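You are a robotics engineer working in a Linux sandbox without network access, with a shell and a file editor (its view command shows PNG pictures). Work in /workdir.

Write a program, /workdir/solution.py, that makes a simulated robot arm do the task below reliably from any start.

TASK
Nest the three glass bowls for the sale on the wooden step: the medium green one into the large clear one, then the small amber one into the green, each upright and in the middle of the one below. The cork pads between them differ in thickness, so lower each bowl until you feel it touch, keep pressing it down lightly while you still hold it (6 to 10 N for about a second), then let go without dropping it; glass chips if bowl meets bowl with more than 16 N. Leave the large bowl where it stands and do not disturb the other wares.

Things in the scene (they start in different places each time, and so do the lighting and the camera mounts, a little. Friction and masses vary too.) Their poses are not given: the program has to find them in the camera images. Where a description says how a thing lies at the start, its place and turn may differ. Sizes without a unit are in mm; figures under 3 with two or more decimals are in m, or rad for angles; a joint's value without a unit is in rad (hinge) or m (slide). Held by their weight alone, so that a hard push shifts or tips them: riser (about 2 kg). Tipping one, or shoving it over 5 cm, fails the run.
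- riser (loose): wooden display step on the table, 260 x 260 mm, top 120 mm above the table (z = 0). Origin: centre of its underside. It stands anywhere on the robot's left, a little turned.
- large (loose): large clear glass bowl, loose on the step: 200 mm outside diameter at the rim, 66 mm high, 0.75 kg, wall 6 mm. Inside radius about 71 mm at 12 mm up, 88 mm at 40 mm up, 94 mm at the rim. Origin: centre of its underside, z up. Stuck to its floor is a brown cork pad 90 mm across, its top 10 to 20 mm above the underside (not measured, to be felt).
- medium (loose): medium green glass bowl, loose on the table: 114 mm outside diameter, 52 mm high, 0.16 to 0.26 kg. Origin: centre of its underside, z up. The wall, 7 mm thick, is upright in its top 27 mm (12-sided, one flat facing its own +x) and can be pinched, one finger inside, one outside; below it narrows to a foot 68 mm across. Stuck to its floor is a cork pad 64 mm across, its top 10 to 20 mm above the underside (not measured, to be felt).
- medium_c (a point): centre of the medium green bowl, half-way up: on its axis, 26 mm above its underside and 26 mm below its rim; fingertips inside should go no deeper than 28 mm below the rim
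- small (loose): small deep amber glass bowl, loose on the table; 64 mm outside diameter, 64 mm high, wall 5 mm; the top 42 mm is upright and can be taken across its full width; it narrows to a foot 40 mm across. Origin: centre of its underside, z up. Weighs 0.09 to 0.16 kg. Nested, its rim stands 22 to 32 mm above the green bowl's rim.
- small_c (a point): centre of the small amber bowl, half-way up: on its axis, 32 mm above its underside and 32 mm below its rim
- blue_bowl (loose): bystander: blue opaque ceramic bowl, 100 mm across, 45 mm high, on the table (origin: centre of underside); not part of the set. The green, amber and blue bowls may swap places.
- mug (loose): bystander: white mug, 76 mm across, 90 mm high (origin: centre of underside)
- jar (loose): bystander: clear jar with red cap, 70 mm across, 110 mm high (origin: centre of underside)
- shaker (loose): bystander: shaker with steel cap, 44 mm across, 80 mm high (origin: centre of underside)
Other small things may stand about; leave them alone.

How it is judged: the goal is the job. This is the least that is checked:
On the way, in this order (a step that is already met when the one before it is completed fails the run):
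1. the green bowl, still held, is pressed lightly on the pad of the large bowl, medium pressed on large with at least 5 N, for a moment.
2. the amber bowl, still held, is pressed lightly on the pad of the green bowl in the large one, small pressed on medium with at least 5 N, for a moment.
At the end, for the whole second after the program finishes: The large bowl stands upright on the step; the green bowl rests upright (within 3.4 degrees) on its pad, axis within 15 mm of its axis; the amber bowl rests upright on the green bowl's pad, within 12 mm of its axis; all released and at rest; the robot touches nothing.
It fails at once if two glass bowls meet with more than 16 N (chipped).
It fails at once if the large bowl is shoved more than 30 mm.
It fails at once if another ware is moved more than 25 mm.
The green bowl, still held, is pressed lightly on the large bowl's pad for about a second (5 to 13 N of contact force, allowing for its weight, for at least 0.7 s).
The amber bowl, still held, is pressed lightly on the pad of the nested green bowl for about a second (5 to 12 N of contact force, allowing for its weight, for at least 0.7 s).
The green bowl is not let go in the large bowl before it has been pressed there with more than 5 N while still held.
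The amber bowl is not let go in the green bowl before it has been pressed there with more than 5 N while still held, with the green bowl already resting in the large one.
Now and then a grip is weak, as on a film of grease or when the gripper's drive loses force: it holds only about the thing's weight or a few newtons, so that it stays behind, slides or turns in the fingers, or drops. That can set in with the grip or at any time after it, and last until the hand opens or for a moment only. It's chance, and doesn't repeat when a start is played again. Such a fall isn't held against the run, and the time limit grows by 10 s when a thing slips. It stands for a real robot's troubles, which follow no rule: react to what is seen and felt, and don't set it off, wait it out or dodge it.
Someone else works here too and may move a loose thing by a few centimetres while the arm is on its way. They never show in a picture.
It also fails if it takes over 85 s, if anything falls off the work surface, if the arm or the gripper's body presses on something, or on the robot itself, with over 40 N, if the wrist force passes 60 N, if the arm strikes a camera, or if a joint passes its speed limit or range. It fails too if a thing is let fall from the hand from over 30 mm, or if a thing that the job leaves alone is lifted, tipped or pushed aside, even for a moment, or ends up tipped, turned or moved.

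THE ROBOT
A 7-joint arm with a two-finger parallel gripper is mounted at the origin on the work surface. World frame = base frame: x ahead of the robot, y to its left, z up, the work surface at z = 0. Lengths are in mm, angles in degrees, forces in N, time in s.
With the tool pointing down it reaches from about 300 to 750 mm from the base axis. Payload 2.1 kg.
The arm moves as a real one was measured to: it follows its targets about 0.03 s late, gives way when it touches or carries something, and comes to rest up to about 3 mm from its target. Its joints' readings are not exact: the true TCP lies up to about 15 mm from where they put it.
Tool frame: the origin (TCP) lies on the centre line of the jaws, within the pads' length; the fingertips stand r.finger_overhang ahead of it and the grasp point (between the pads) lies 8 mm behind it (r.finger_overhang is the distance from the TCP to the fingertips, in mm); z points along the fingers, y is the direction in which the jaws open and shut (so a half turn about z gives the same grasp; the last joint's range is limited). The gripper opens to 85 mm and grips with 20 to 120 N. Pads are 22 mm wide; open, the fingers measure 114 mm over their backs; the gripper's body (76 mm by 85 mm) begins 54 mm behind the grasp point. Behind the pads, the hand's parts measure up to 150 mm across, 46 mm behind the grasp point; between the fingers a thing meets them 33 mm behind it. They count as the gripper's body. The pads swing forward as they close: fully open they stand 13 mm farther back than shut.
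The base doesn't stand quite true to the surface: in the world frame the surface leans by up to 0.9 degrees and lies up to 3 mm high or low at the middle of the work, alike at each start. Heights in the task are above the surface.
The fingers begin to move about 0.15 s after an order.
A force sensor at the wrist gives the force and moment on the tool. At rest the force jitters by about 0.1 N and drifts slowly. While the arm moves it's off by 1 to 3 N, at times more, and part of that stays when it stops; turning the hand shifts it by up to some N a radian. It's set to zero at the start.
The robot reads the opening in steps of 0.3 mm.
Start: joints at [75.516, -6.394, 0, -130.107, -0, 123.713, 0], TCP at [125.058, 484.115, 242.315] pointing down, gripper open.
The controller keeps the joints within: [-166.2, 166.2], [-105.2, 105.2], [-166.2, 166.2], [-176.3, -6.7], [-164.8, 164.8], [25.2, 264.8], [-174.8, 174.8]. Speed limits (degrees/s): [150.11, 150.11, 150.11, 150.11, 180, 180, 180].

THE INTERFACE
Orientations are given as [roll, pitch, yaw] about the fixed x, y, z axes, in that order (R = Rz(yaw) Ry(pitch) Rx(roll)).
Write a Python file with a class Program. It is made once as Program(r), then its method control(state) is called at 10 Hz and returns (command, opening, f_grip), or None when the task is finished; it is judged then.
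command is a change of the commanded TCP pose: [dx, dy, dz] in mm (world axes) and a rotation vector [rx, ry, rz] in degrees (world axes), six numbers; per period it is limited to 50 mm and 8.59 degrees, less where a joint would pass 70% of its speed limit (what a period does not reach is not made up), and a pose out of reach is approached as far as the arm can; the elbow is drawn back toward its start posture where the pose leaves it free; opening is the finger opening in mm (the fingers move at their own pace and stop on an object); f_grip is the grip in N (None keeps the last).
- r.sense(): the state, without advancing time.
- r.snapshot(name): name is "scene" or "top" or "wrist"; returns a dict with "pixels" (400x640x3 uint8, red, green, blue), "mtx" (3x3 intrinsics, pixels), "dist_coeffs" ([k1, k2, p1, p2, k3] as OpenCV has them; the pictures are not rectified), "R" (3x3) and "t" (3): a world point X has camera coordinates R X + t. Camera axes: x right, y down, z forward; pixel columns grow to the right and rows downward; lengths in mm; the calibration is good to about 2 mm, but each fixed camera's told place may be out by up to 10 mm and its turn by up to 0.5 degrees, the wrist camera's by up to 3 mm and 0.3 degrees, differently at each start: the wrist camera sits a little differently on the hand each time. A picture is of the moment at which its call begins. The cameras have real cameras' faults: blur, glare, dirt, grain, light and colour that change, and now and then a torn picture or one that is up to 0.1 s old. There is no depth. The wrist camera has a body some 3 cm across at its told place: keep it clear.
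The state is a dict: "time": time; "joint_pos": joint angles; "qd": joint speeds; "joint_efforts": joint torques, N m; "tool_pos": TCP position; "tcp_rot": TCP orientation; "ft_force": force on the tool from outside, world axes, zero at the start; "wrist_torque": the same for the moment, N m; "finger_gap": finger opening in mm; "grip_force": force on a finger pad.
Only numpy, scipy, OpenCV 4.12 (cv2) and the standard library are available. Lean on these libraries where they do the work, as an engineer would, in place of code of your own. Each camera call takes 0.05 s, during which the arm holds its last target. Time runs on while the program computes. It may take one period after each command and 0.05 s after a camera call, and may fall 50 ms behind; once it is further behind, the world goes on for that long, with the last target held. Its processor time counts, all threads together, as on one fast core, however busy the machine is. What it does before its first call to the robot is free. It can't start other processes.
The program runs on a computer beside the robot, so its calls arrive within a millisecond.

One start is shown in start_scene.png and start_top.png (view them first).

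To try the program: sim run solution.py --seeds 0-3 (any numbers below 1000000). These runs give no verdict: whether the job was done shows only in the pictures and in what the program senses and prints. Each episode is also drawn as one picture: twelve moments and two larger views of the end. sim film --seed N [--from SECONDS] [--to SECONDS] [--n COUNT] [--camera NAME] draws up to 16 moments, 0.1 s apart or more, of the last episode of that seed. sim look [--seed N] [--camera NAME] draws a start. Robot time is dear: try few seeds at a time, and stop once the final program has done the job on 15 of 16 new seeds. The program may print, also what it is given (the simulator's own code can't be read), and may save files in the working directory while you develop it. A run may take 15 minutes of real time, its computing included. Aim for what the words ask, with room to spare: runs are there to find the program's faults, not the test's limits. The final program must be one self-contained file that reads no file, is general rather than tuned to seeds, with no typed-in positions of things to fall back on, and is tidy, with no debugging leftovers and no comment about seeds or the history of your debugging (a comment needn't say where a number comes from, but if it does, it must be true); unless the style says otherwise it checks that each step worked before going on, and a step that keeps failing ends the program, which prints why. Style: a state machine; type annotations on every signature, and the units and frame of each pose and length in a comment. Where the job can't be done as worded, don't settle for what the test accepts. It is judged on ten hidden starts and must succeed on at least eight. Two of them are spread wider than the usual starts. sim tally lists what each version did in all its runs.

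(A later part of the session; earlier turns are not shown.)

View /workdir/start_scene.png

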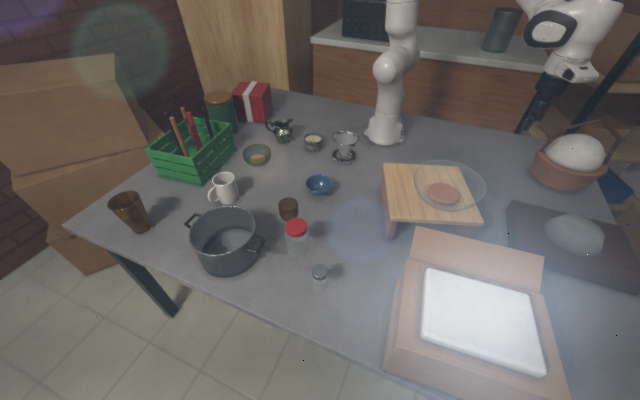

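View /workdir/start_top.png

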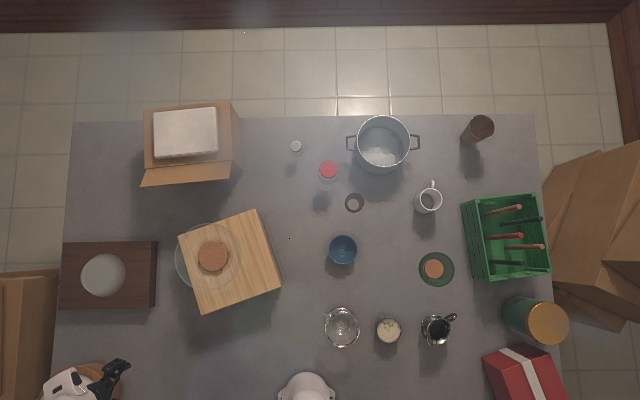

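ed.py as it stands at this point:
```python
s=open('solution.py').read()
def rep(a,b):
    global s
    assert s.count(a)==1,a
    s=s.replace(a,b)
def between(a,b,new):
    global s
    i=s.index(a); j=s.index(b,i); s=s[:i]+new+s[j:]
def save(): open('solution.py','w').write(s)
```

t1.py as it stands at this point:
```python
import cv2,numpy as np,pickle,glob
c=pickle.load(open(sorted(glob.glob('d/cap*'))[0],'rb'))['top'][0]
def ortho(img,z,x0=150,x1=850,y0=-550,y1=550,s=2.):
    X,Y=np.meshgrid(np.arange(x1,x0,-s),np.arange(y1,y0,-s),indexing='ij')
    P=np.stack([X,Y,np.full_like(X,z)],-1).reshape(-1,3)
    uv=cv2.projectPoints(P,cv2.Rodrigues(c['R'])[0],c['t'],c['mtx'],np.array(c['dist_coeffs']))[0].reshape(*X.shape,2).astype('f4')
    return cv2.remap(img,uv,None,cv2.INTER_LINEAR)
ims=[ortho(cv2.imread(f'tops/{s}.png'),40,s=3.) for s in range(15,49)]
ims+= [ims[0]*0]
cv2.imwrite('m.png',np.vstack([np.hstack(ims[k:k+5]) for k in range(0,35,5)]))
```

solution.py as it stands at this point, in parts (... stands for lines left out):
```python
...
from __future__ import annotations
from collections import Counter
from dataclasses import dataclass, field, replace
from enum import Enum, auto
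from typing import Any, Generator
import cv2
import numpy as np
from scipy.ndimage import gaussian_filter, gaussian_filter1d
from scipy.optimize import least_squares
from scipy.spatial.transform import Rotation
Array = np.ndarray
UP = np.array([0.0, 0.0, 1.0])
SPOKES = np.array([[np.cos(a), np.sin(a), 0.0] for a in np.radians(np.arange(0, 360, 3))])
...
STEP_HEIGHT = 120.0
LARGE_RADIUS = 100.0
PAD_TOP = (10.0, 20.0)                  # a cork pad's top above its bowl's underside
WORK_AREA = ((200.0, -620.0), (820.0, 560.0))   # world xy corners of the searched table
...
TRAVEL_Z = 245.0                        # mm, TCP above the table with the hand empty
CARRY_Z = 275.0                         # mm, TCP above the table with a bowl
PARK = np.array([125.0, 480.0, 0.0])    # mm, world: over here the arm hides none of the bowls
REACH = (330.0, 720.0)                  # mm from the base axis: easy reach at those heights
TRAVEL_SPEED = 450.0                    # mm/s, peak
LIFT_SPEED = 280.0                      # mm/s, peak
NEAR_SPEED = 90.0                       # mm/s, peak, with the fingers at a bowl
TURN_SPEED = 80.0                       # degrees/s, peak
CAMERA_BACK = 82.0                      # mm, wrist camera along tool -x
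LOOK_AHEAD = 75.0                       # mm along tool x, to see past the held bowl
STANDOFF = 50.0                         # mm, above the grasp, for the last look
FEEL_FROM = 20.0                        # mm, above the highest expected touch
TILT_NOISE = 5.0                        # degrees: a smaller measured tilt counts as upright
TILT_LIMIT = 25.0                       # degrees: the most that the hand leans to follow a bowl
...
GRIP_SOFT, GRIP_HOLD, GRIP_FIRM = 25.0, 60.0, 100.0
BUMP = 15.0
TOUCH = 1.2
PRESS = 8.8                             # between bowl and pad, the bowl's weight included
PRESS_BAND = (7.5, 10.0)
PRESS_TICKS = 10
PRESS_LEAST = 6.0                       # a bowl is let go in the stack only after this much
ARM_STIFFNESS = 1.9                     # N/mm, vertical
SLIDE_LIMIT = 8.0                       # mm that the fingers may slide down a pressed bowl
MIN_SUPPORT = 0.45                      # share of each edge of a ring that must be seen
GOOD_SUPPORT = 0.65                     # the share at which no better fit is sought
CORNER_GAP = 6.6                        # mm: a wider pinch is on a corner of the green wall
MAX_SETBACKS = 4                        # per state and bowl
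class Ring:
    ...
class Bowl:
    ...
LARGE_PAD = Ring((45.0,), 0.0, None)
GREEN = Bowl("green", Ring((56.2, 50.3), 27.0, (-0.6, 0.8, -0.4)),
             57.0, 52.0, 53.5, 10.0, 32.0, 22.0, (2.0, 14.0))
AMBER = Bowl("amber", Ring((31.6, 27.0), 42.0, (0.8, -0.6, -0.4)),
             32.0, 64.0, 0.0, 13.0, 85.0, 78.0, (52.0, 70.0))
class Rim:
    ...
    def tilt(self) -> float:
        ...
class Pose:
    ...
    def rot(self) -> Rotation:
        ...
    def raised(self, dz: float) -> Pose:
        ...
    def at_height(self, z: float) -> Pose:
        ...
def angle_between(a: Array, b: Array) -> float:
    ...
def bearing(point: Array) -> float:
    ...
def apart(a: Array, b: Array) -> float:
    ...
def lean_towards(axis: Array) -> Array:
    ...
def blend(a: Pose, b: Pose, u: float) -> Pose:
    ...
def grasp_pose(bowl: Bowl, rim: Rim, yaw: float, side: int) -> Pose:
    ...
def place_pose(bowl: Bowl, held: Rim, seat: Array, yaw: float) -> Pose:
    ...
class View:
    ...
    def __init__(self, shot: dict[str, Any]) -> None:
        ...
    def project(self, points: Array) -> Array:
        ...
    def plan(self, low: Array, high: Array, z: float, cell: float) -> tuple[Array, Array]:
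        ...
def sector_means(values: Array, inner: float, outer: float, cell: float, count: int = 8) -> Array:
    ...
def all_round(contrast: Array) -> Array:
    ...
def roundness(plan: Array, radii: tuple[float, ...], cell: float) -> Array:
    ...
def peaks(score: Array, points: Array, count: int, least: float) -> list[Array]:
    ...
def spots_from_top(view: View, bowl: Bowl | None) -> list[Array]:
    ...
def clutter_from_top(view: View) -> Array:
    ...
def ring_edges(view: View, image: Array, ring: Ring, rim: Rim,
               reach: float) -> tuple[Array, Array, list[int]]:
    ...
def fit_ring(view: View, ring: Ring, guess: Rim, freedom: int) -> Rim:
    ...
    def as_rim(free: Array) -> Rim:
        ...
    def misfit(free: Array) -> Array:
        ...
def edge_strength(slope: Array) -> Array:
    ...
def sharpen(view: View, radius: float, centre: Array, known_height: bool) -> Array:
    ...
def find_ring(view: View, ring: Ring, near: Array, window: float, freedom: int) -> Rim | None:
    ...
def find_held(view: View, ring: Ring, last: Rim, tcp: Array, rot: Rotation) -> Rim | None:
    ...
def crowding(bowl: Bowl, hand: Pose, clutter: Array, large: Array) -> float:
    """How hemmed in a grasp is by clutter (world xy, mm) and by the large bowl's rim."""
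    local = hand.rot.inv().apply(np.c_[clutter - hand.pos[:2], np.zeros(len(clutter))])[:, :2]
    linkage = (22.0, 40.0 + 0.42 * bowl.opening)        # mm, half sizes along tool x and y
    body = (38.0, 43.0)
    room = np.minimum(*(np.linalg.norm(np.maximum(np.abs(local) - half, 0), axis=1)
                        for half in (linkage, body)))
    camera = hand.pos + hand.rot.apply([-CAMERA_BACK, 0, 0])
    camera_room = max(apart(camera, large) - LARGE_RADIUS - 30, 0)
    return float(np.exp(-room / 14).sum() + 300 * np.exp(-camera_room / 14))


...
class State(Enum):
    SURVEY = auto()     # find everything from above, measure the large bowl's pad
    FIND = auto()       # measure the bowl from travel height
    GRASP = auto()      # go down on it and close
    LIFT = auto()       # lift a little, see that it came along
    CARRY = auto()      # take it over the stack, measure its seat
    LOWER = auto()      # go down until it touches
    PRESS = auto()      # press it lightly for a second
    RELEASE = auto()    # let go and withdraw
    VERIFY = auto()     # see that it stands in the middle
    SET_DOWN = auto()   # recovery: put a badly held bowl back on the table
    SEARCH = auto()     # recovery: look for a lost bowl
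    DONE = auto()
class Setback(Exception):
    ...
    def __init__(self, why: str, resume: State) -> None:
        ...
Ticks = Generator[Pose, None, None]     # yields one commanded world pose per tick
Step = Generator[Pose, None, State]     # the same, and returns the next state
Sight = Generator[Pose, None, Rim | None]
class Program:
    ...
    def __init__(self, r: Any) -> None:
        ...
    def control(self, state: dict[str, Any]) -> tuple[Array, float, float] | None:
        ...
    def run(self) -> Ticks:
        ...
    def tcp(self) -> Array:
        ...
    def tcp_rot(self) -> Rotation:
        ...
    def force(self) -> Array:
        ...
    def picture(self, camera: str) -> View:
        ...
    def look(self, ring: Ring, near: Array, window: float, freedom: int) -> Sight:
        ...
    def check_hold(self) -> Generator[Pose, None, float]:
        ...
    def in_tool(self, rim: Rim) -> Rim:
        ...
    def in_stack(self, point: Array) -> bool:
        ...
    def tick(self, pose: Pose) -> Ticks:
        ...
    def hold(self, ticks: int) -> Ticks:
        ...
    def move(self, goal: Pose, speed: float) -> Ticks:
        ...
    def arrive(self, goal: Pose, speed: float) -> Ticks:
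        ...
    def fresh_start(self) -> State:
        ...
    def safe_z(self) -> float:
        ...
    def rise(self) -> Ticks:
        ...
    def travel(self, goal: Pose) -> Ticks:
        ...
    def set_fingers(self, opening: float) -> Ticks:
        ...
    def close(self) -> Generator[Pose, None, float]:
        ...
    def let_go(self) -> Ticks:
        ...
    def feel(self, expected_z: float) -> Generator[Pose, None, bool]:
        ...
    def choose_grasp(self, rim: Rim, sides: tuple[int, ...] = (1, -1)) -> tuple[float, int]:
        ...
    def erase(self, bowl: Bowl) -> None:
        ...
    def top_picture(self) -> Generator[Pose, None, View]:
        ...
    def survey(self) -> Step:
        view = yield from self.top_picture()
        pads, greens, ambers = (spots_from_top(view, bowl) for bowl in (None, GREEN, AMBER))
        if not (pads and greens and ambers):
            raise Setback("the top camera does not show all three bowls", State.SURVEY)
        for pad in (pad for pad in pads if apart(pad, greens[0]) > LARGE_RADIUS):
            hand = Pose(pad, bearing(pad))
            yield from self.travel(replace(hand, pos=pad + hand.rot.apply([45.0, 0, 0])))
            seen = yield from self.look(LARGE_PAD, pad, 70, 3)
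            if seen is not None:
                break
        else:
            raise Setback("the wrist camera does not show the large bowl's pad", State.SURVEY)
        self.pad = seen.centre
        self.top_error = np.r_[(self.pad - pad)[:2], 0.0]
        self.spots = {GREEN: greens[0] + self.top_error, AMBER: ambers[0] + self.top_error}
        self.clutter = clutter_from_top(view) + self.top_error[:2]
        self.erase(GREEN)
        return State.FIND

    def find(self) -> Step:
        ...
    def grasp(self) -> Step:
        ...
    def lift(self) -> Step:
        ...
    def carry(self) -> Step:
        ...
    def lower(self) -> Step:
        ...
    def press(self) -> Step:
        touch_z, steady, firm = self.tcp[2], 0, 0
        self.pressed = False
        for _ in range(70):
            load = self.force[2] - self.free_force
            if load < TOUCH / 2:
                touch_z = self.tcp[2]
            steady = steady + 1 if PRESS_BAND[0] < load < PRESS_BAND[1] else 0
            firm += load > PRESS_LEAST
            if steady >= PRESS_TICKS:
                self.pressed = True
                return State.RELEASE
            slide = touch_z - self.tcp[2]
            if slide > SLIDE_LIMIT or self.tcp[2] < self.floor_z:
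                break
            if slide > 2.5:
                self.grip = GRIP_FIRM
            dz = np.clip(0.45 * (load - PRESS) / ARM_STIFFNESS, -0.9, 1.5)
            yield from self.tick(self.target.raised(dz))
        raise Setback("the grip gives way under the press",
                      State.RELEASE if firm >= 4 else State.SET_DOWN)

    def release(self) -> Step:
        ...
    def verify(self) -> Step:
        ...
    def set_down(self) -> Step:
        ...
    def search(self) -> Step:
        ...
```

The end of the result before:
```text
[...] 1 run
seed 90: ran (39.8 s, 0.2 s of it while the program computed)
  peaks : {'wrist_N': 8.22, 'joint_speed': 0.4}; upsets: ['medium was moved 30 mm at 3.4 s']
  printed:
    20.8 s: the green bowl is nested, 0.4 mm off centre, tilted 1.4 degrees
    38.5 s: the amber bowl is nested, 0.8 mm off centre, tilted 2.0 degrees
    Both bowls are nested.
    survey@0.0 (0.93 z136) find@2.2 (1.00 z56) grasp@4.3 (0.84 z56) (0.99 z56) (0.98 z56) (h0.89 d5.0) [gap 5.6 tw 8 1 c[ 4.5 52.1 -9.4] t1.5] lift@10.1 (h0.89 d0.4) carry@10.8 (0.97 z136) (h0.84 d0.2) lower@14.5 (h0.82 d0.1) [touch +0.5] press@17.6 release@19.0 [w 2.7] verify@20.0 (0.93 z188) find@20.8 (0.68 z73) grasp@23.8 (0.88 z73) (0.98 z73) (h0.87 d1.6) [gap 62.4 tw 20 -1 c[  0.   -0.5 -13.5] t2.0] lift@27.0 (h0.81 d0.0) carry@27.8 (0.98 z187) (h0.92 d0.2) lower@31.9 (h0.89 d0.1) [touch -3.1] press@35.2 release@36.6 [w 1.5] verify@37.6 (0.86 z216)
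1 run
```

```bash
cd /workdir; cat > t14.py <<'E'
from solution import *
import pickle,glob
c=pickle.load(open(sorted(glob.glob('d/cap*'))[0],'rb'))['top'][0]; out=[]
for s in range(1,131):
    im=cv2.imread(f'tops/{s}.png'); c['pixels']=im[...,::-1]; v=View(c)
    P=Program(None); P.sensed={'tool_pos':np.array([0,900,0.])}
    P.spots={b:spots_from_top(v,b)[0] for b in(GREEN,AMBER)}; P.pad=[p for p in spots_from_top(v,None) if apart(p,P.spots[GREEN])>100][0]; P.clutter=clutter_from_top(v)
    for b in(GREEN,AMBER):
        P.bowl=b; P.erase(b); rim=Rim(P.spots[b]); h=grasp_pose(b,rim,*P.choose_grasp(rim)); cost=crowding(b,h,P.clutter,P.pad)
        o=cv2.resize(im,None,fx=3,fy=3,interpolation=cv2.INTER_CUBIC)
        for (a,w),z,col in(((11,b.opening/2+14.5),-5,(0,255,0)),((22,40+.42*b.opening),54,(0,255,255)),((38,43),62,(0,0,255))):
            q=h.pos+h.rot.apply([[a,w,-z],[-a,w,-z],[-a,-w,-z],[a,-w,-z]]); cv2.polylines(o,[(v.project(q)*3+1).astype(np.int32)],True,col,1)
        cv2.circle(o,tuple((v.project(h.pos+h.rot.apply([-82,0,-133]))*3).astype(int)),16,(255,0,0),1)
        u=(v.project(rim.centre)*3).astype(int); o=o[u[1]-160:u[1]+160,u[0]-160:u[0]+160].copy(); cv2.putText(o,f'{s} {b.name} {cost:.0f}',(3,15),0,.5,(255,255,255)); out.append((cost,o))
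out.sort(key=lambda x:-x[0]); ims=[o for _,o in out[:24]]
cv2.imwrite('m.png',np.vstack([np.hstack(ims[k:k+6]) for k in range(0,24,6)]))
E
python3 t14.py
```

View /workdir/m.png

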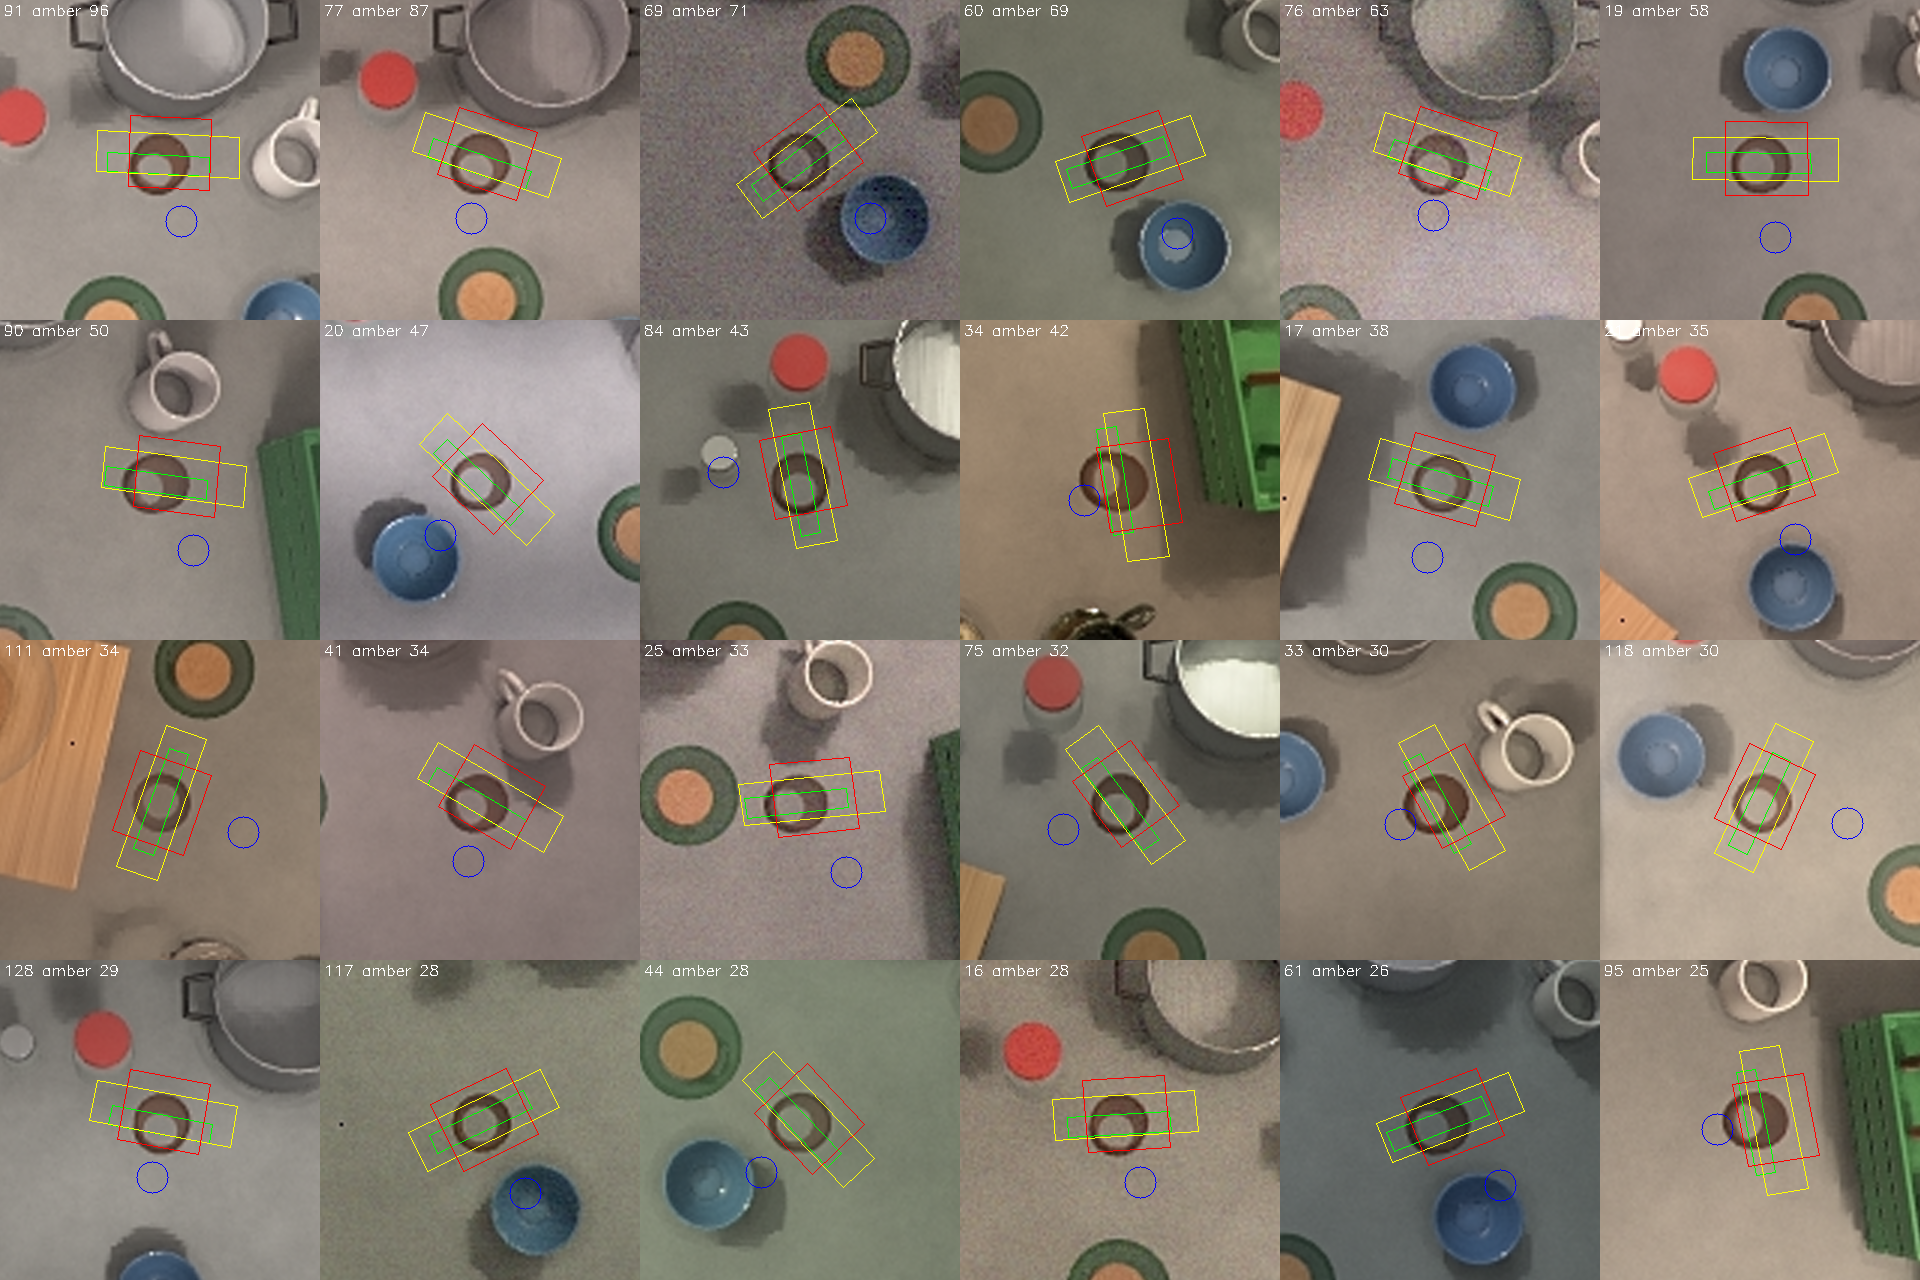

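```bash
cd /workdir; python3 - <<'E'
import ed; from ed import *
rep('''        for pad in (pad for pad in pads if apart(pad, greens[0]) > LARGE_RADIUS):
''','''        for pad in pads:
            if pad[1] < -LARGE_RADIUS or apart(pad, greens[0]) < LARGE_RADIUS:
                continue                        # not on the robot's left, or the green bowl's cork
''')
rep('''    return float(np.exp(-room / 14).sum() + 300 * np.exp(-camera_room / 14))''','''    under_camera = np.sum(np.linalg.norm(clutter - camera[:2], axis=1) < 30)
    return float(np.exp(-room / 14).sum() + 300 * np.exp(-camera_room / 14) + 0.02 * under_camera)''')
rep('''                self.pressed = True
''','''                print(f"{self.sensed['time']:.1f} s: pressed the {self.bowl.name} bowl "
                      f"with {load:.1f} N")
                self.pressed = True
''')
save()
E
awk 'length>100{print FILENAME": "FNR": "length}' solution.py; cat solution.py
```

```text
solution.py: 169: 101
solution.py: 369: 101
solution.py: 392: 104
solution.py: 921: 101
solution.py: 922: 102
"""Nest the green bowl in the large one, then the amber bowl in the green one.

The top camera tells roughly where things stand. The wrist camera measures each rim just
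before it is used, and also the bowl in the hand, so that the errors of the joint readings and
of the camera mount cancel. The last millimetres of each placement are felt.

Units: mm, degrees, N, s; a tick is one control period (0.1 s).
Frames: "world" is the base frame as the joint readings give it. "tool" has its origin at the
TCP, z along the fingers and y along the jaws' travel; the wrist camera sits on its -x side.
"""
from __future__ import annotations

from collections import Counter
from dataclasses import dataclass, field, replace
from enum import Enum, auto
from typing import Any, Generator

import cv2
import numpy as np
from scipy.ndimage import gaussian_filter, gaussian_filter1d
from scipy.optimize import least_squares
from scipy.spatial.transform import Rotation

Array = np.ndarray
UP = np.array([0.0, 0.0, 1.0])
SPOKES = np.array([[np.cos(a), np.sin(a), 0.0] for a in np.radians(np.arange(0, 360, 3))])

# Scene, mm.
STEP_HEIGHT = 120.0
LARGE_RADIUS = 100.0
PAD_TOP = (10.0, 20.0)                  # a cork pad's top above its bowl's underside
WORK_AREA = ((200.0, -620.0), (820.0, 560.0))   # world xy corners of the searched table

# Motion.
TRAVEL_Z = 245.0                        # mm, TCP above the table with the hand empty
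CARRY_Z = 275.0                         # mm, TCP above the table with a bowl
PARK = np.array([125.0, 480.0, 0.0])    # mm, world: over here the arm hides none of the bowls
REACH = (330.0, 720.0)                  # mm from the base axis: easy reach at those heights
TRAVEL_SPEED = 450.0                    # mm/s, peak
LIFT_SPEED = 280.0                      # mm/s, peak
NEAR_SPEED = 90.0                       # mm/s, peak, with the fingers at a bowl
TURN_SPEED = 80.0                       # degrees/s, peak
CAMERA_BACK = 82.0                      # mm, wrist camera along tool -x
LOOK_AHEAD = 75.0                       # mm along tool x, to see past the held bowl
STANDOFF = 50.0                         # mm, above the grasp, for the last look
FEEL_FROM = 20.0                        # mm, above the highest expected touch
TILT_NOISE = 5.0                        # degrees: a smaller measured tilt counts as upright
TILT_LIMIT = 25.0                       # degrees: the most that the hand leans to follow a bowl

# Forces, N.
GRIP_SOFT, GRIP_HOLD, GRIP_FIRM = 25.0, 60.0, 100.0
BUMP = 15.0
TOUCH = 1.2
PRESS = 8.8                             # between bowl and pad, the bowl's weight included
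PRESS_BAND = (7.5, 10.0)
PRESS_TICKS = 10
PRESS_LEAST = 6.0                       # a bowl is let go in the stack only after this much
ARM_STIFFNESS = 1.9                     # N/mm, vertical
SLIDE_LIMIT = 8.0                       # mm that the fingers may slide down a pressed bowl

MIN_SUPPORT = 0.45                      # share of each edge of a ring that must be seen
GOOD_SUPPORT = 0.65                     # the share at which no better fit is sought
CORNER_GAP = 6.6                        # mm: a wider pinch is on a corner of the green wall
MAX_SETBACKS = 4                        # per state and bowl


@dataclass(frozen=True)
class Ring:
    """How a round rim or pad looks."""
    radii: tuple[float, ...]                # mm: the outer edge, then a rim's inner edge
    wall: float                             # mm of upright glass wall below the outer edge
    tint: tuple[float, ...] | None          # weights of log RGB that a rim stands out in


@dataclass(frozen=True)
class Bowl:
    """A bowl to be nested. Lengths in mm."""
    name: str
    ring: Ring
    radius: float
    height: float
    pinch_radius: float                 # from the bowl's axis to the TCP
    depth: float                        # TCP below the rim
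    opening: float                      # fingers while they go down on it
    loose: float                        # fingers when it is let go
    gap: tuple[float, float]            # finger gaps that mean it is held


LARGE_PAD = Ring((45.0,), 0.0, None)
GREEN = Bowl("green", Ring((56.2, 50.3), 27.0, (-0.6, 0.8, -0.4)),
             57.0, 52.0, 53.5, 10.0, 32.0, 22.0, (2.0, 14.0))
AMBER = Bowl("amber", Ring((31.6, 27.0), 42.0, (0.8, -0.6, -0.4)),
             32.0, 64.0, 0.0, 13.0, 85.0, 78.0, (52.0, 70.0))


# ---------------------------------------------------------------------------- geometry

@dataclass(frozen=True)
class Rim:
    """A measured ring: centre (mm) and upward unit axis, in the world frame unless noted."""
    centre: Array
    axis: Array = field(default_factory=UP.copy)
    support: float = 0.0

    @property
    def tilt(self) -> float:
        """Degrees from upright."""
        return angle_between(self.axis, UP)


@dataclass(frozen=True)
class Pose:
    """A TCP pose in the world: position (mm), yaw of the downward hand (degrees), and a lean
    on top of that (rotation vector, degrees)."""
    pos: Array
    yaw: float
    lean: Array = field(default_factory=lambda: np.zeros(3))

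    @property
    def rot(self) -> Rotation:
        down = Rotation.from_euler("xyz", [180.0, 0.0, self.yaw], degrees=True)
        return Rotation.from_rotvec(self.lean, degrees=True) * down

    def raised(self, dz: float) -> Pose:
        """This pose, dz mm higher."""
        return replace(self, pos=self.pos + dz * UP)

    def at_height(self, z: float) -> Pose:
        """This pose at world height z, mm."""
        return self.raised(z - self.pos[2])


def angle_between(a: Array, b: Array) -> float:
    """Degrees between two unit vectors."""
    return float(np.degrees(np.arccos(np.clip(a @ b, -1.0, 1.0))))


def bearing(point: Array) -> float:
    """Direction of a world point from the base, degrees."""
    return float(np.degrees(np.arctan2(point[1], point[0])))


def apart(a: Array, b: Array) -> float:
    """Horizontal distance between two world points, mm."""
    return float(np.linalg.norm(a[:2] - b[:2]))


def lean_towards(axis: Array) -> Array:
    """Rotation vector (world, degrees) that turns the vertical towards a measured axis."""
    tilt = angle_between(axis, UP)
    if tilt < TILT_NOISE:
        return np.zeros(3)
    hinge = np.cross(UP, axis)
    return hinge / np.linalg.norm(hinge) * min(tilt, TILT_LIMIT)


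def blend(a: Pose, b: Pose, u: float) -> Pose:
    """The pose at share u of the way from a to b, on an arc about the base."""
    radius = np.interp(u, [0, 1], [np.hypot(*a.pos[:2]), np.hypot(*b.pos[:2])])
    turn = np.radians(np.interp(u, [0, 1], [bearing(a.pos), bearing(b.pos)]))
    z = np.interp(u, [0, 1], [a.pos[2], b.pos[2]])
    return Pose(np.array([radius * np.cos(turn), radius * np.sin(turn), z]),
                a.yaw + u * (b.yaw - a.yaw), a.lean + u * (b.lean - a.lean))


def grasp_pose(bowl: Bowl, rim: Rim, yaw: float, side: int) -> Pose:
    """World pose for gripping a bowl, with its axis on the given side (+1, -1) of tool y."""
    hand = Pose(rim.centre, yaw, lean_towards(rim.axis))
    return replace(hand, pos=rim.centre + hand.rot.apply([0, -side * bowl.pinch_radius, bowl.depth]))


def place_pose(bowl: Bowl, held: Rim, seat: Array, yaw: float) -> Pose:
    """World pose that stands a held bowl (tool frame) upright on the world point seat."""
    hand = Pose(seat, yaw, -lean_towards(Pose(seat, yaw).rot.apply(held.axis)))
    return replace(hand, pos=seat + bowl.height * UP - hand.rot.apply(held.centre))


# ------------------------------------------------------------------------------ vision

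class View:
    """One picture, as log colours, with its calibration."""

    def __init__(self, shot: dict[str, Any]) -> None:
        pixels = np.asarray(shot["pixels"], np.float32)
        self.image = np.log(pixels + np.float32(2.0 + 0.1 * pixels.mean()))
        self.mtx = np.asarray(shot["mtx"], float)
        self.dist = np.asarray(shot["dist_coeffs"], float)
        self.rot = np.asarray(shot["R"], float)
        self.shift = np.asarray(shot["t"], float)
        self.eye = -self.rot.T @ self.shift     # mm, world

    def project(self, points: Array) -> Array:
        """Pixels of world points (mm, any leading shape). Unlike cv2.projectPoints it works
        out no Jacobian, and keeps points far out of view from folding back in."""
        cam = points @ self.rot.T + self.shift
        x, y = np.moveaxis(cam[..., :2] / np.maximum(cam[..., 2:], 1.0), -1, 0)
        k1, k2, p1, p2, k3 = self.dist
        r2 = np.minimum(x * x + y * y, 1.5)
        gain = 1 + r2 * (k1 + r2 * (k2 + r2 * k3))
        u = x * gain + 2 * p1 * x * y + p2 * (r2 + 2 * x * x)
        v = y * gain + 2 * p2 * x * y + p1 * (r2 + 2 * y * y)
        return (np.stack([u, v], -1) * np.diag(self.mtx)[:2] + self.mtx[:2, 2]).astype(np.float32)

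    def plan(self, low: Array, high: Array, z: float, cell: float) -> tuple[Array, Array]:
        """The picture rectified on world height z between two xy corners, and its cells'
        world points (all mm)."""
        x, y = np.mgrid[low[0]:high[0]:cell, low[1]:high[1]:cell]
        points = np.stack([x, y, np.full_like(x, z)], -1)
        pixels_per_cell = self.mtx[0, 0] * cell / (self.eye[2] - z)
        image = cv2.GaussianBlur(self.image, (0, 0), 0.3 * pixels_per_cell)
        return cv2.remap(image, self.project(points), None, cv2.INTER_LINEAR,
                         borderMode=cv2.BORDER_REPLICATE), points


def sector_means(values: Array, inner: float, outer: float, cell: float, count: int = 8) -> Array:
    """About every cell of a plan, the mean in each sector of an annulus (radii in mm)."""
    half = int(outer / cell) + 1
    x, y = np.mgrid[-half:half + 1, -half:half + 1] * cell
    annulus = (np.hypot(x, y) >= inner) & (np.hypot(x, y) <= outer)
    sector = np.floor(np.arctan2(y, x) * count / (2 * np.pi)).astype(int) % count
    masks = [(annulus & (sector == i)).astype(np.float32) for i in range(count)]
    return np.array([cv2.filter2D(values, -1, mask / mask.sum()) for mask in masks])


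def all_round(contrast: Array) -> Array:
    """The contrast in the weaker half of the sectors."""
    return np.sort(contrast, axis=0)[:len(contrast) // 2].mean(axis=0)


def roundness(plan: Array, radii: tuple[float, ...], cell: float) -> Array:
    """About every cell of a plan, how well the edges follow circles of these radii (mm)."""
    smooth = cv2.GaussianBlur(plan, (0, 0), 0.8)
    gx, gy = cv2.Sobel(smooth, -1, 0, 1) / 8, cv2.Sobel(smooth, -1, 1, 0) / 8
    energy = (gx * gx + gy * gy).sum(-1) + 4e-4
    half = int(max(radii) / cell) + 4
    x, y = np.mgrid[-half:half + 1, -half:half + 1]
    weight = sum(np.exp(-0.5 * (np.hypot(x, y) - radius / cell) ** 2) for radius in radii)
    kernel = (weight / weight.sum() * np.exp(2j * np.arctan2(y, x))).astype(np.complex64)
    return (cv2.filter2D((gx * gx - gy * gy).sum(-1) / energy, -1, kernel.real.copy())
            + cv2.filter2D((2 * gx * gy).sum(-1) / energy, -1, kernel.imag.copy()))


def peaks(score: Array, points: Array, count: int, least: float) -> list[Array]:
    """World points (mm) of the best separate maxima that score at least this much."""
    tops = (score >= cv2.dilate(score, np.ones((11, 11), np.uint8))) & (score >= least)
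    return list(points[tops][np.argsort(-score[tops])[:count]])


def spots_from_top(view: View, bowl: Bowl | None) -> list[Array]:
    """Rough world places (mm), likeliest first, of a bowl's rim on the table, or, for None,
    of the large bowl's pad."""
    cell = 3.0
    z = STEP_HEIGHT + np.mean(PAD_TOP) if bowl is None else 0.6 * bowl.height
    plan, points = view.plan(*WORK_AREA, z, cell)
    red = plan[..., 0] - plan[..., 1]
    if bowl is None:                    # a disc amid wood
        warm = plan[..., 0] - plan[..., 2]
        warm -= np.median(warm)
        cork = np.clip(all_round(sector_means(warm, 10, 42, cell)) / 0.12, 0, 1)
        wood = np.clip(0.75 + 2 * all_round(sector_means(warm, 46, 62, cell)), 0.5, 1)
        score, least = roundness(plan, LARGE_PAD.radii, cell) * cork * wood, 0.3
    elif bowl is GREEN:                 # a green ring about cork
        ring = sector_means(red, 39, 51, cell)
        score, least = np.minimum(all_round(sector_means(red, 8, 26, cell) - ring) / 2.5,
                                  all_round(sector_means(red, 61, 69, cell) - ring)), 0.02
    else:                               # a brown ring about a clear foot
        brown = red - 0.3 * plan.mean(-1)
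        ring = sector_means(brown, 21, 30, cell)
        score, least = np.minimum.reduce([
            2 * all_round(sector_means(red, 21, 30, cell) - sector_means(red, 37, 44, cell)),
            all_round(ring - sector_means(brown, 37, 44, cell)),
            1.5 * all_round(ring - sector_means(brown, 0, 11, cell, 1))]), 0.05
    score[np.linalg.norm(points[..., :2], axis=-1) > REACH[1] + 80] = 0
    return [np.r_[spot[:2], z if bowl is None else bowl.height]
            for spot in peaks(score, points, 3, least)]


def clutter_from_top(view: View) -> Array:
    """World xy (mm) of the cells that do not look like bare table: tinted, edged or glinting."""
    plan, points = view.plan(*WORK_AREA, 60.0, 3.0)
    plan = cv2.GaussianBlur(plan, (0, 0), 1.0)
    light = plan.mean(-1)
    tint = plan - light[..., None]
    tint = np.linalg.norm(cv2.GaussianBlur(tint - np.median(tint, (0, 1)), (0, 0), 1.0), axis=-1)
    edge = np.hypot(cv2.Sobel(light, -1, 1, 0), cv2.Sobel(light, -1, 0, 1)) / 8
    disc = cv2.getStructuringElement(cv2.MORPH_ELLIPSE, (9, 9))
    glint = cv2.morphologyEx(light, cv2.MORPH_TOPHAT, disc)
    mask = ((tint > 0.12) | (edge > 0.07) | (glint > 0.13)).astype(np.uint8)
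    return points[cv2.morphologyEx(mask, cv2.MORPH_CLOSE, disc) > 0][:, :2]


def ring_edges(view: View, image: Array, ring: Ring, rim: Rim,
               reach: float) -> tuple[Array, Array, list[int]]:
    """The edges found within reach (mm) of a ring's outline: world rays to them, the circle
    that each belongs to (radius and drop below the rim, mm), and each edge's points in view."""
    spokes = SPOKES.copy()
    spokes[:, 2] = -(spokes @ rim.axis) / rim.axis[2]
    spokes /= np.linalg.norm(spokes, axis=1, keepdims=True)
    pitch, margin = 0.2, 5
    offsets = np.arange(-reach - margin * pitch, reach + (margin + 0.5) * pitch, pitch)
    each = np.arange(len(spokes))
    rays, circles, in_view = [], [], []
    for radius, outer in zip(ring.radii, (True, False)):
        # Where the wall faces the camera, the outline is the wall's lower end.
        drop = ring.wall * (outer & (spokes @ (view.eye - rim.centre) > radius))
        centres = rim.centre - np.outer(drop, rim.axis)
        points = centres[:, None] + spokes[:, None] * (radius + offsets)[None, :, None]
        pixels = view.project(points)
        inside = ((pixels > 1) & (pixels < np.array(image.shape[1::-1]) - 2)).all(axis=(1, 2))
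< truncated lines 315-630 >
....held is None else CARRY_Z)

    def rise(self) -> Ticks:
        """Go straight up to the safe height; a held bowl first steers clear of the large one."""
        if self.target.pos[2] > self.safe_z() - 15:
            return
        if self.held is not None:
            centre = self.target.pos + self.target.rot.apply(self.held.centre)
            distance = apart(centre, self.pad)
            overlap = LARGE_RADIUS + self.bowl.radius + 15 - distance
            if overlap > 0 and centre[2] < self.table_z + STEP_HEIGHT:
                away = np.r_[(centre - self.pad)[:2] / distance * overlap, 40.0]
                yield from self.move(replace(self.target, pos=self.target.pos + away), NEAR_SPEED)
        yield from self.move(self.target.at_height(self.safe_z()), LIFT_SPEED)

    def travel(self, goal: Pose) -> Ticks:
        """Go to the safe height above a world pose, or as near as is in easy reach, and rest."""
        yield from self.rise()
        reach = np.hypot(*goal.pos[:2])
        goal = replace(goal, pos=goal.pos * np.clip(reach, *REACH) / reach)
        yield from self.arrive(goal.at_height(self.safe_z()), TRAVEL_SPEED)

    def set_fingers(self, opening: float) -> Ticks:
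        """Order an opening (mm) and wait until the fingers stand still."""
        self.opening = opening
        yield from self.hold(3)
        for _ in range(15):
            before = self.sensed["finger_gap"]
            yield from self.hold(1)
            if abs(self.sensed["finger_gap"] - before) < 0.5:
                return

    def close(self) -> Generator[Pose, None, float]:
        """Close softly, then tighten; returns the finger gap, mm."""
        self.grip = GRIP_SOFT
        yield from self.set_fingers(0.0)
        self.grip = GRIP_HOLD
        yield from self.hold(3)
        return float(self.sensed["finger_gap"])

    def let_go(self) -> Ticks:
        """Take the load off a resting bowl, open, and see that the fingers did open."""
        load = self.force[2] - self.free_force
        yield from self.tick(self.target.raised(max(load - 3.0, 0.0) / ARM_STIFFNESS))
        self.spots[self.bowl] = self.tcp + self.tcp_rot.apply(self.held.centre)
        self.held = None
        for _ in range(3):
            yield from self.set_fingers(self.bowl.loose)
            if self.sensed["finger_gap"] > self.bowl.loose - 4:
                return
        raise Setback("the fingers do not open", State.FIND)

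    def feel(self, expected_z: float) -> Generator[Pose, None, bool]:
        """Creep down until the held bowl touches, at about TCP height expected_z (world, mm)
        or lower, down to floor_z. The sensor is zeroed on the way."""
        readings = [self.force[2]] * 3
        while self.tcp[2] > self.floor_z and self.target.pos[2] > self.floor_z - 6:
            yield from self.tick(self.target.raised(-1.5 if self.tcp[2] > expected_z + 5 else -0.9))
            self.free_force = float(np.median(readings[-12:-2]))
            if self.force[2] - self.free_force > TOUCH:
                return True
            readings.append(self.force[2])
        return False

    def choose_grasp(self, rim: Rim, sides: tuple[int, ...] = (1, -1)) -> tuple[float, int]:
        """The yaw (world, degrees) and side with the most room, for the least turning."""
        options = []
        others = self.clutter[np.linalg.norm(self.clutter - rim.centre[:2], axis=1) < 230]
        for twist in range(-150, 151, 10):
            yaw = bearing(rim.centre) + twist
            for side in sides:
                hand = grasp_pose(self.bowl, rim, yaw, side)
                if self.in_stack(rim.centre):
                    cost = 5 * apart(hand.pos, self.pad)
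                else:
                    cost = crowding(self.bowl, hand, others, self.pad)
                reach = np.hypot(*hand.pos[:2])
                cost += max(reach - REACH[1], REACH[0] - reach, 0) + 0.05 * abs(twist)
                if apart(self.tcp, rim.centre) < 120:
                    cost += 0.15 * abs(yaw - self.target.yaw) + 0.1 * apart(hand.pos, self.tcp)
                options.append((cost, yaw, side))
        return min(options)[1:]

    def erase(self, bowl: Bowl) -> None:
        """Take a bowl, at its known spot, out of the clutter."""
        distance = np.linalg.norm(self.clutter - self.spots[bowl][:2], axis=1)
        self.clutter = self.clutter[distance > bowl.radius + 16]

    def top_picture(self) -> Generator[Pose, None, View]:
        """Get out of the top camera's way; the mean of two of its pictures, for less grain."""
        if apart(self.tcp, PARK) > 50:
            yield from self.travel(Pose(PARK, bearing(PARK)))
        view = self.picture("top")
        view.image = (view.image + self.picture("top").image) / 2
        return view

    # ---- states

    def survey(self) -> Step:
        view = yield from self.top_picture()
        pads, greens, ambers = (spots_from_top(view, bowl) for bowl in (None, GREEN, AMBER))
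        if not (pads and greens and ambers):
            raise Setback("the top camera does not show all three bowls", State.SURVEY)
        for pad in pads:
            if pad[1] < -LARGE_RADIUS or apart(pad, greens[0]) < LARGE_RADIUS:
                continue                        # not on the robot's left, or the green bowl's cork
            hand = Pose(pad, bearing(pad))
            yield from self.travel(replace(hand, pos=pad + hand.rot.apply([45.0, 0, 0])))
            seen = yield from self.look(LARGE_PAD, pad, 70, 3)
            if seen is not None:
                break
        else:
            raise Setback("the wrist camera does not show the large bowl's pad", State.SURVEY)
        self.pad = seen.centre
        self.top_error = np.r_[(self.pad - pad)[:2], 0.0]
        self.spots = {GREEN: greens[0] + self.top_error, AMBER: ambers[0] + self.top_error}
        self.clutter = clutter_from_top(view) + self.top_error[:2]
        self.erase(GREEN)
        return State.FIND

    def find(self) -> Step:
        near = Rim(self.spots[self.bowl])
        yield from self.rise()
        self.opening = self.bowl.opening
        yield from self.travel(grasp_pose(self.bowl, near, *self.choose_grasp(near)))
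        rim = yield from self.look(self.bowl.ring, near.centre, 75, 5)
        if rim is None:
            raise Setback("the bowl is not where it was last seen", State.SEARCH)
        self.rim, self.spots[self.bowl] = rim, rim.centre
        return State.GRASP

    def grasp(self) -> Step:
        bowl, rim = self.bowl, self.rim
        yaw, self.side = self.choose_grasp(rim)
        for _ in range(3):
            above = grasp_pose(bowl, rim, yaw, self.side).raised(STANDOFF)
            if apart(above.pos, self.target.pos) > 15 or abs(yaw - self.target.yaw) > 10:
                yield from self.move(above.at_height(self.target.pos[2]), TRAVEL_SPEED)
            yield from self.arrive(above, LIFT_SPEED)
            rim = yield from self.look(bowl.ring, rim.centre, 50, 5)
            if rim is None:
                raise Setback("lost sight of the bowl on the way down", State.FIND)
            self.spots[bowl] = rim.centre
            hand = grasp_pose(bowl, rim, yaw, self.side)
            if apart(hand.pos, above.pos) < 6:
                break
        else:
            raise Setback("the bowl does not stay in one place", State.FIND)

        yield from self.arrive(hand, NEAR_SPEED)
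        close_up = yield from self.look(bowl.ring, rim.centre, 15, 5)
        if close_up is None or apart(close_up.centre, rim.centre) > 6:
            raise Setback("the bowl is not between the fingers", State.FIND)
        gap = yield from self.close()
        if bowl is GREEN and gap > CORNER_GAP:      # it would snap round later: take the next flat
            yield from self.set_fingers(bowl.opening)
            rim = (yield from self.look(bowl.ring, rim.centre, 20, 5)) or rim
            yaw -= np.copysign(15.0, yaw - bearing(rim.centre))
            yield from self.arrive(grasp_pose(bowl, rim, yaw, self.side), NEAR_SPEED)
            gap = yield from self.close()
        if not bowl.gap[0] < gap < bowl.gap[1]:
            yield from self.set_fingers(bowl.opening)
            raise Setback(f"the fingers closed to {gap:.1f} mm", State.FIND)
        self.held = self.in_tool(rim)
        if not self.in_stack(rim.centre):
            self.home = rim.centre - bowl.height * UP
            if self.home[2] < STEP_HEIGHT / 2:
                self.table_z = float(self.home[2])
        yield from self.check_hold()
        return State.LIFT

    def lift(self) -> Step:
        yield from self.arrive(self.target.raised(14.0), NEAR_SPEED)
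        shift = yield from self.check_hold()
        if shift > 3 or self.sensed["grip_force"] < GRIP_SOFT:
            raise Setback(f"weak grip: {self.sensed['grip_force']:.0f} N, and the bowl shifted "
                          f"{shift:.1f} mm in the fingers", State.SET_DOWN)
        return State.CARRY

    def carry(self) -> Step:
        on_pad = self.bowl is GREEN
        near = self.pad if on_pad else self.spots[GREEN]
        far = np.hypot(*near[:2]) + LOOK_AHEAD > REACH[1]
        yaw = bearing(near) + (90.0 * self.side if far else 0.0)
        for _ in range(3):
            hand = place_pose(self.bowl, self.held, near, yaw)
            ahead = hand.rot.apply([LOOK_AHEAD, 0, 0])
            yield from self.travel(replace(hand, pos=hand.pos + ahead))
            seen = yield from self.look(LARGE_PAD if on_pad else GREEN.ring, near, 60,
                                        2 if on_pad else 3)
            if seen is None:
                raise Setback("the bowl below is not in sight", State.CARRY)
            moved, near = apart(seen.centre, near), seen.centre
            if moved < 12:
                break
        if on_pad:
            self.pad = self.seat = near
        else:
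            self.spots[GREEN] = near
            self.seat = near + (PAD_TOP[1] - GREEN.height) * UP
        if (yield from self.check_hold()) > 3:
            self.grip = GRIP_FIRM
        return State.LOWER

    def lower(self) -> Step:
        yaw = self.target.yaw
        hand = place_pose(self.bowl, self.held, self.seat, yaw)
        yield from self.move(hand.at_height(self.target.pos[2]), TRAVEL_SPEED)
        for _ in range(3):
            if angle_between(self.held.axis, -UP) > TILT_LIMIT:
                raise Setback("the bowl has turned too far in the fingers", State.SET_DOWN)
            yield from self.arrive(hand.raised(FEEL_FROM), 0.7 * LIFT_SPEED)
            shift = yield from self.check_hold()
            hand = place_pose(self.bowl, self.held, self.seat, yaw)
            if shift < 3:
                break
            self.grip = GRIP_FIRM
        unknown = 0.0 if self.bowl is GREEN else PAD_TOP[1] - PAD_TOP[0]
        self.floor_z = hand.pos[2] - unknown - 14
        if not (yield from self.feel(hand.pos[2])):
            raise Setback("felt no pad under the bowl", State.CARRY)
        if self.tcp[2] > hand.pos[2] + 14:
            raise Setback("touched something above the pad", State.CARRY)
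        return State.PRESS

    def press(self) -> Step:
        touch_z, steady, firm = self.tcp[2], 0, 0
        self.pressed = False
        for _ in range(70):
            load = self.force[2] - self.free_force
            if load < TOUCH / 2:
                touch_z = self.tcp[2]
            steady = steady + 1 if PRESS_BAND[0] < load < PRESS_BAND[1] else 0
            firm += load > PRESS_LEAST
            if steady >= PRESS_TICKS:
                print(f"{self.sensed['time']:.1f} s: pressed the {self.bowl.name} bowl "
                      f"with {load:.1f} N")
                self.pressed = True
                return State.RELEASE
            slide = touch_z - self.tcp[2]
            if slide > SLIDE_LIMIT or self.tcp[2] < self.floor_z:
                break
            if slide > 2.5:
                self.grip = GRIP_FIRM
            dz = np.clip(0.45 * (load - PRESS) / ARM_STIFFNESS, -0.9, 1.5)
            yield from self.tick(self.target.raised(dz))
        raise Setback("the grip gives way under the press",
                      State.RELEASE if firm >= 4 else State.SET_DOWN)

    def release(self) -> Step:
        yield from self.let_go()
        yield from self.move(self.target.raised(25.0), NEAR_SPEED)
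        return State.VERIFY if self.pressed else State.FIND

    def verify(self) -> Step:
        spot = self.spots[self.bowl]
        yield from self.arrive(self.target.at_height(spot[2] + 80), LIFT_SPEED)
        rim = yield from self.look(self.bowl.ring, spot, 40, 5)
        if rim is None:
            raise Setback("the nested bowl is not in sight", State.VERIFY)
        self.spots[self.bowl] = rim.centre
        off = apart(rim.centre, self.seat)
        report = f"{off:.1f} mm off centre, tilted {rim.tilt:.1f} degrees"
        if off > 8 or rim.tilt > TILT_NOISE:
            raise Setback(report, State.FIND)
        print(f"{self.sensed['time']:.1f} s: the {self.bowl.name} bowl is nested, {report}")
        if self.bowl is AMBER:
            return State.DONE
        self.bowl = AMBER
        self.erase(AMBER)
        return State.FIND

    def set_down(self) -> Step:
        self.grip = GRIP_FIRM
        rim = Rim(self.home + self.bowl.height * UP)
        hand = place_pose(self.bowl, self.held, self.home, self.target.yaw)
        if apart(hand.pos, self.tcp) > 30:
            yaw, _ = self.choose_grasp(rim, (self.side,))
            hand = place_pose(self.bowl, self.held, self.home, yaw)
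            yield from self.travel(hand)
        yield from self.arrive(hand.at_height(min(hand.pos[2] + FEEL_FROM, self.target.pos[2])),
                               0.7 * LIFT_SPEED)
        self.floor_z = hand.pos[2] - 5
        yield from self.feel(hand.pos[2])
        yield from self.let_go()
        self.rim, self.opening = rim, self.bowl.opening
        return State.GRASP

    def search(self) -> Step:
        bowl, last = self.bowl, self.spots[self.bowl]
        floors = [self.table_z]                 # mm, world: heights it may have come to rest at
        if apart(last, self.pad) < 220:
            floors += [self.pad[2], self.pad[2] + PAD_TOP[1], self.table_z + STEP_HEIGHT]
        yield from self.travel(Pose(last, self.target.yaw))
        yield from self.set_fingers(bowl.opening)
        view = self.picture("wrist")
        rims = [find_ring(view, bowl.ring, np.r_[last[:2], z + bowl.height], 150, 5) for z in floors]
        rim = max((rim for rim in rims if rim is not None), key=lambda fit: fit.support, default=None)
        if rim is not None:
            self.spots[bowl] = rim.centre
            return State.FIND

        spots = spots_from_top((yield from self.top_picture()), bowl)
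        if not spots:
            raise Setback("no camera shows the bowl standing upright", State.SEARCH)
        self.spots[bowl] = spots[0] + self.top_error + self.table_z * UP
        return State.FIND
```

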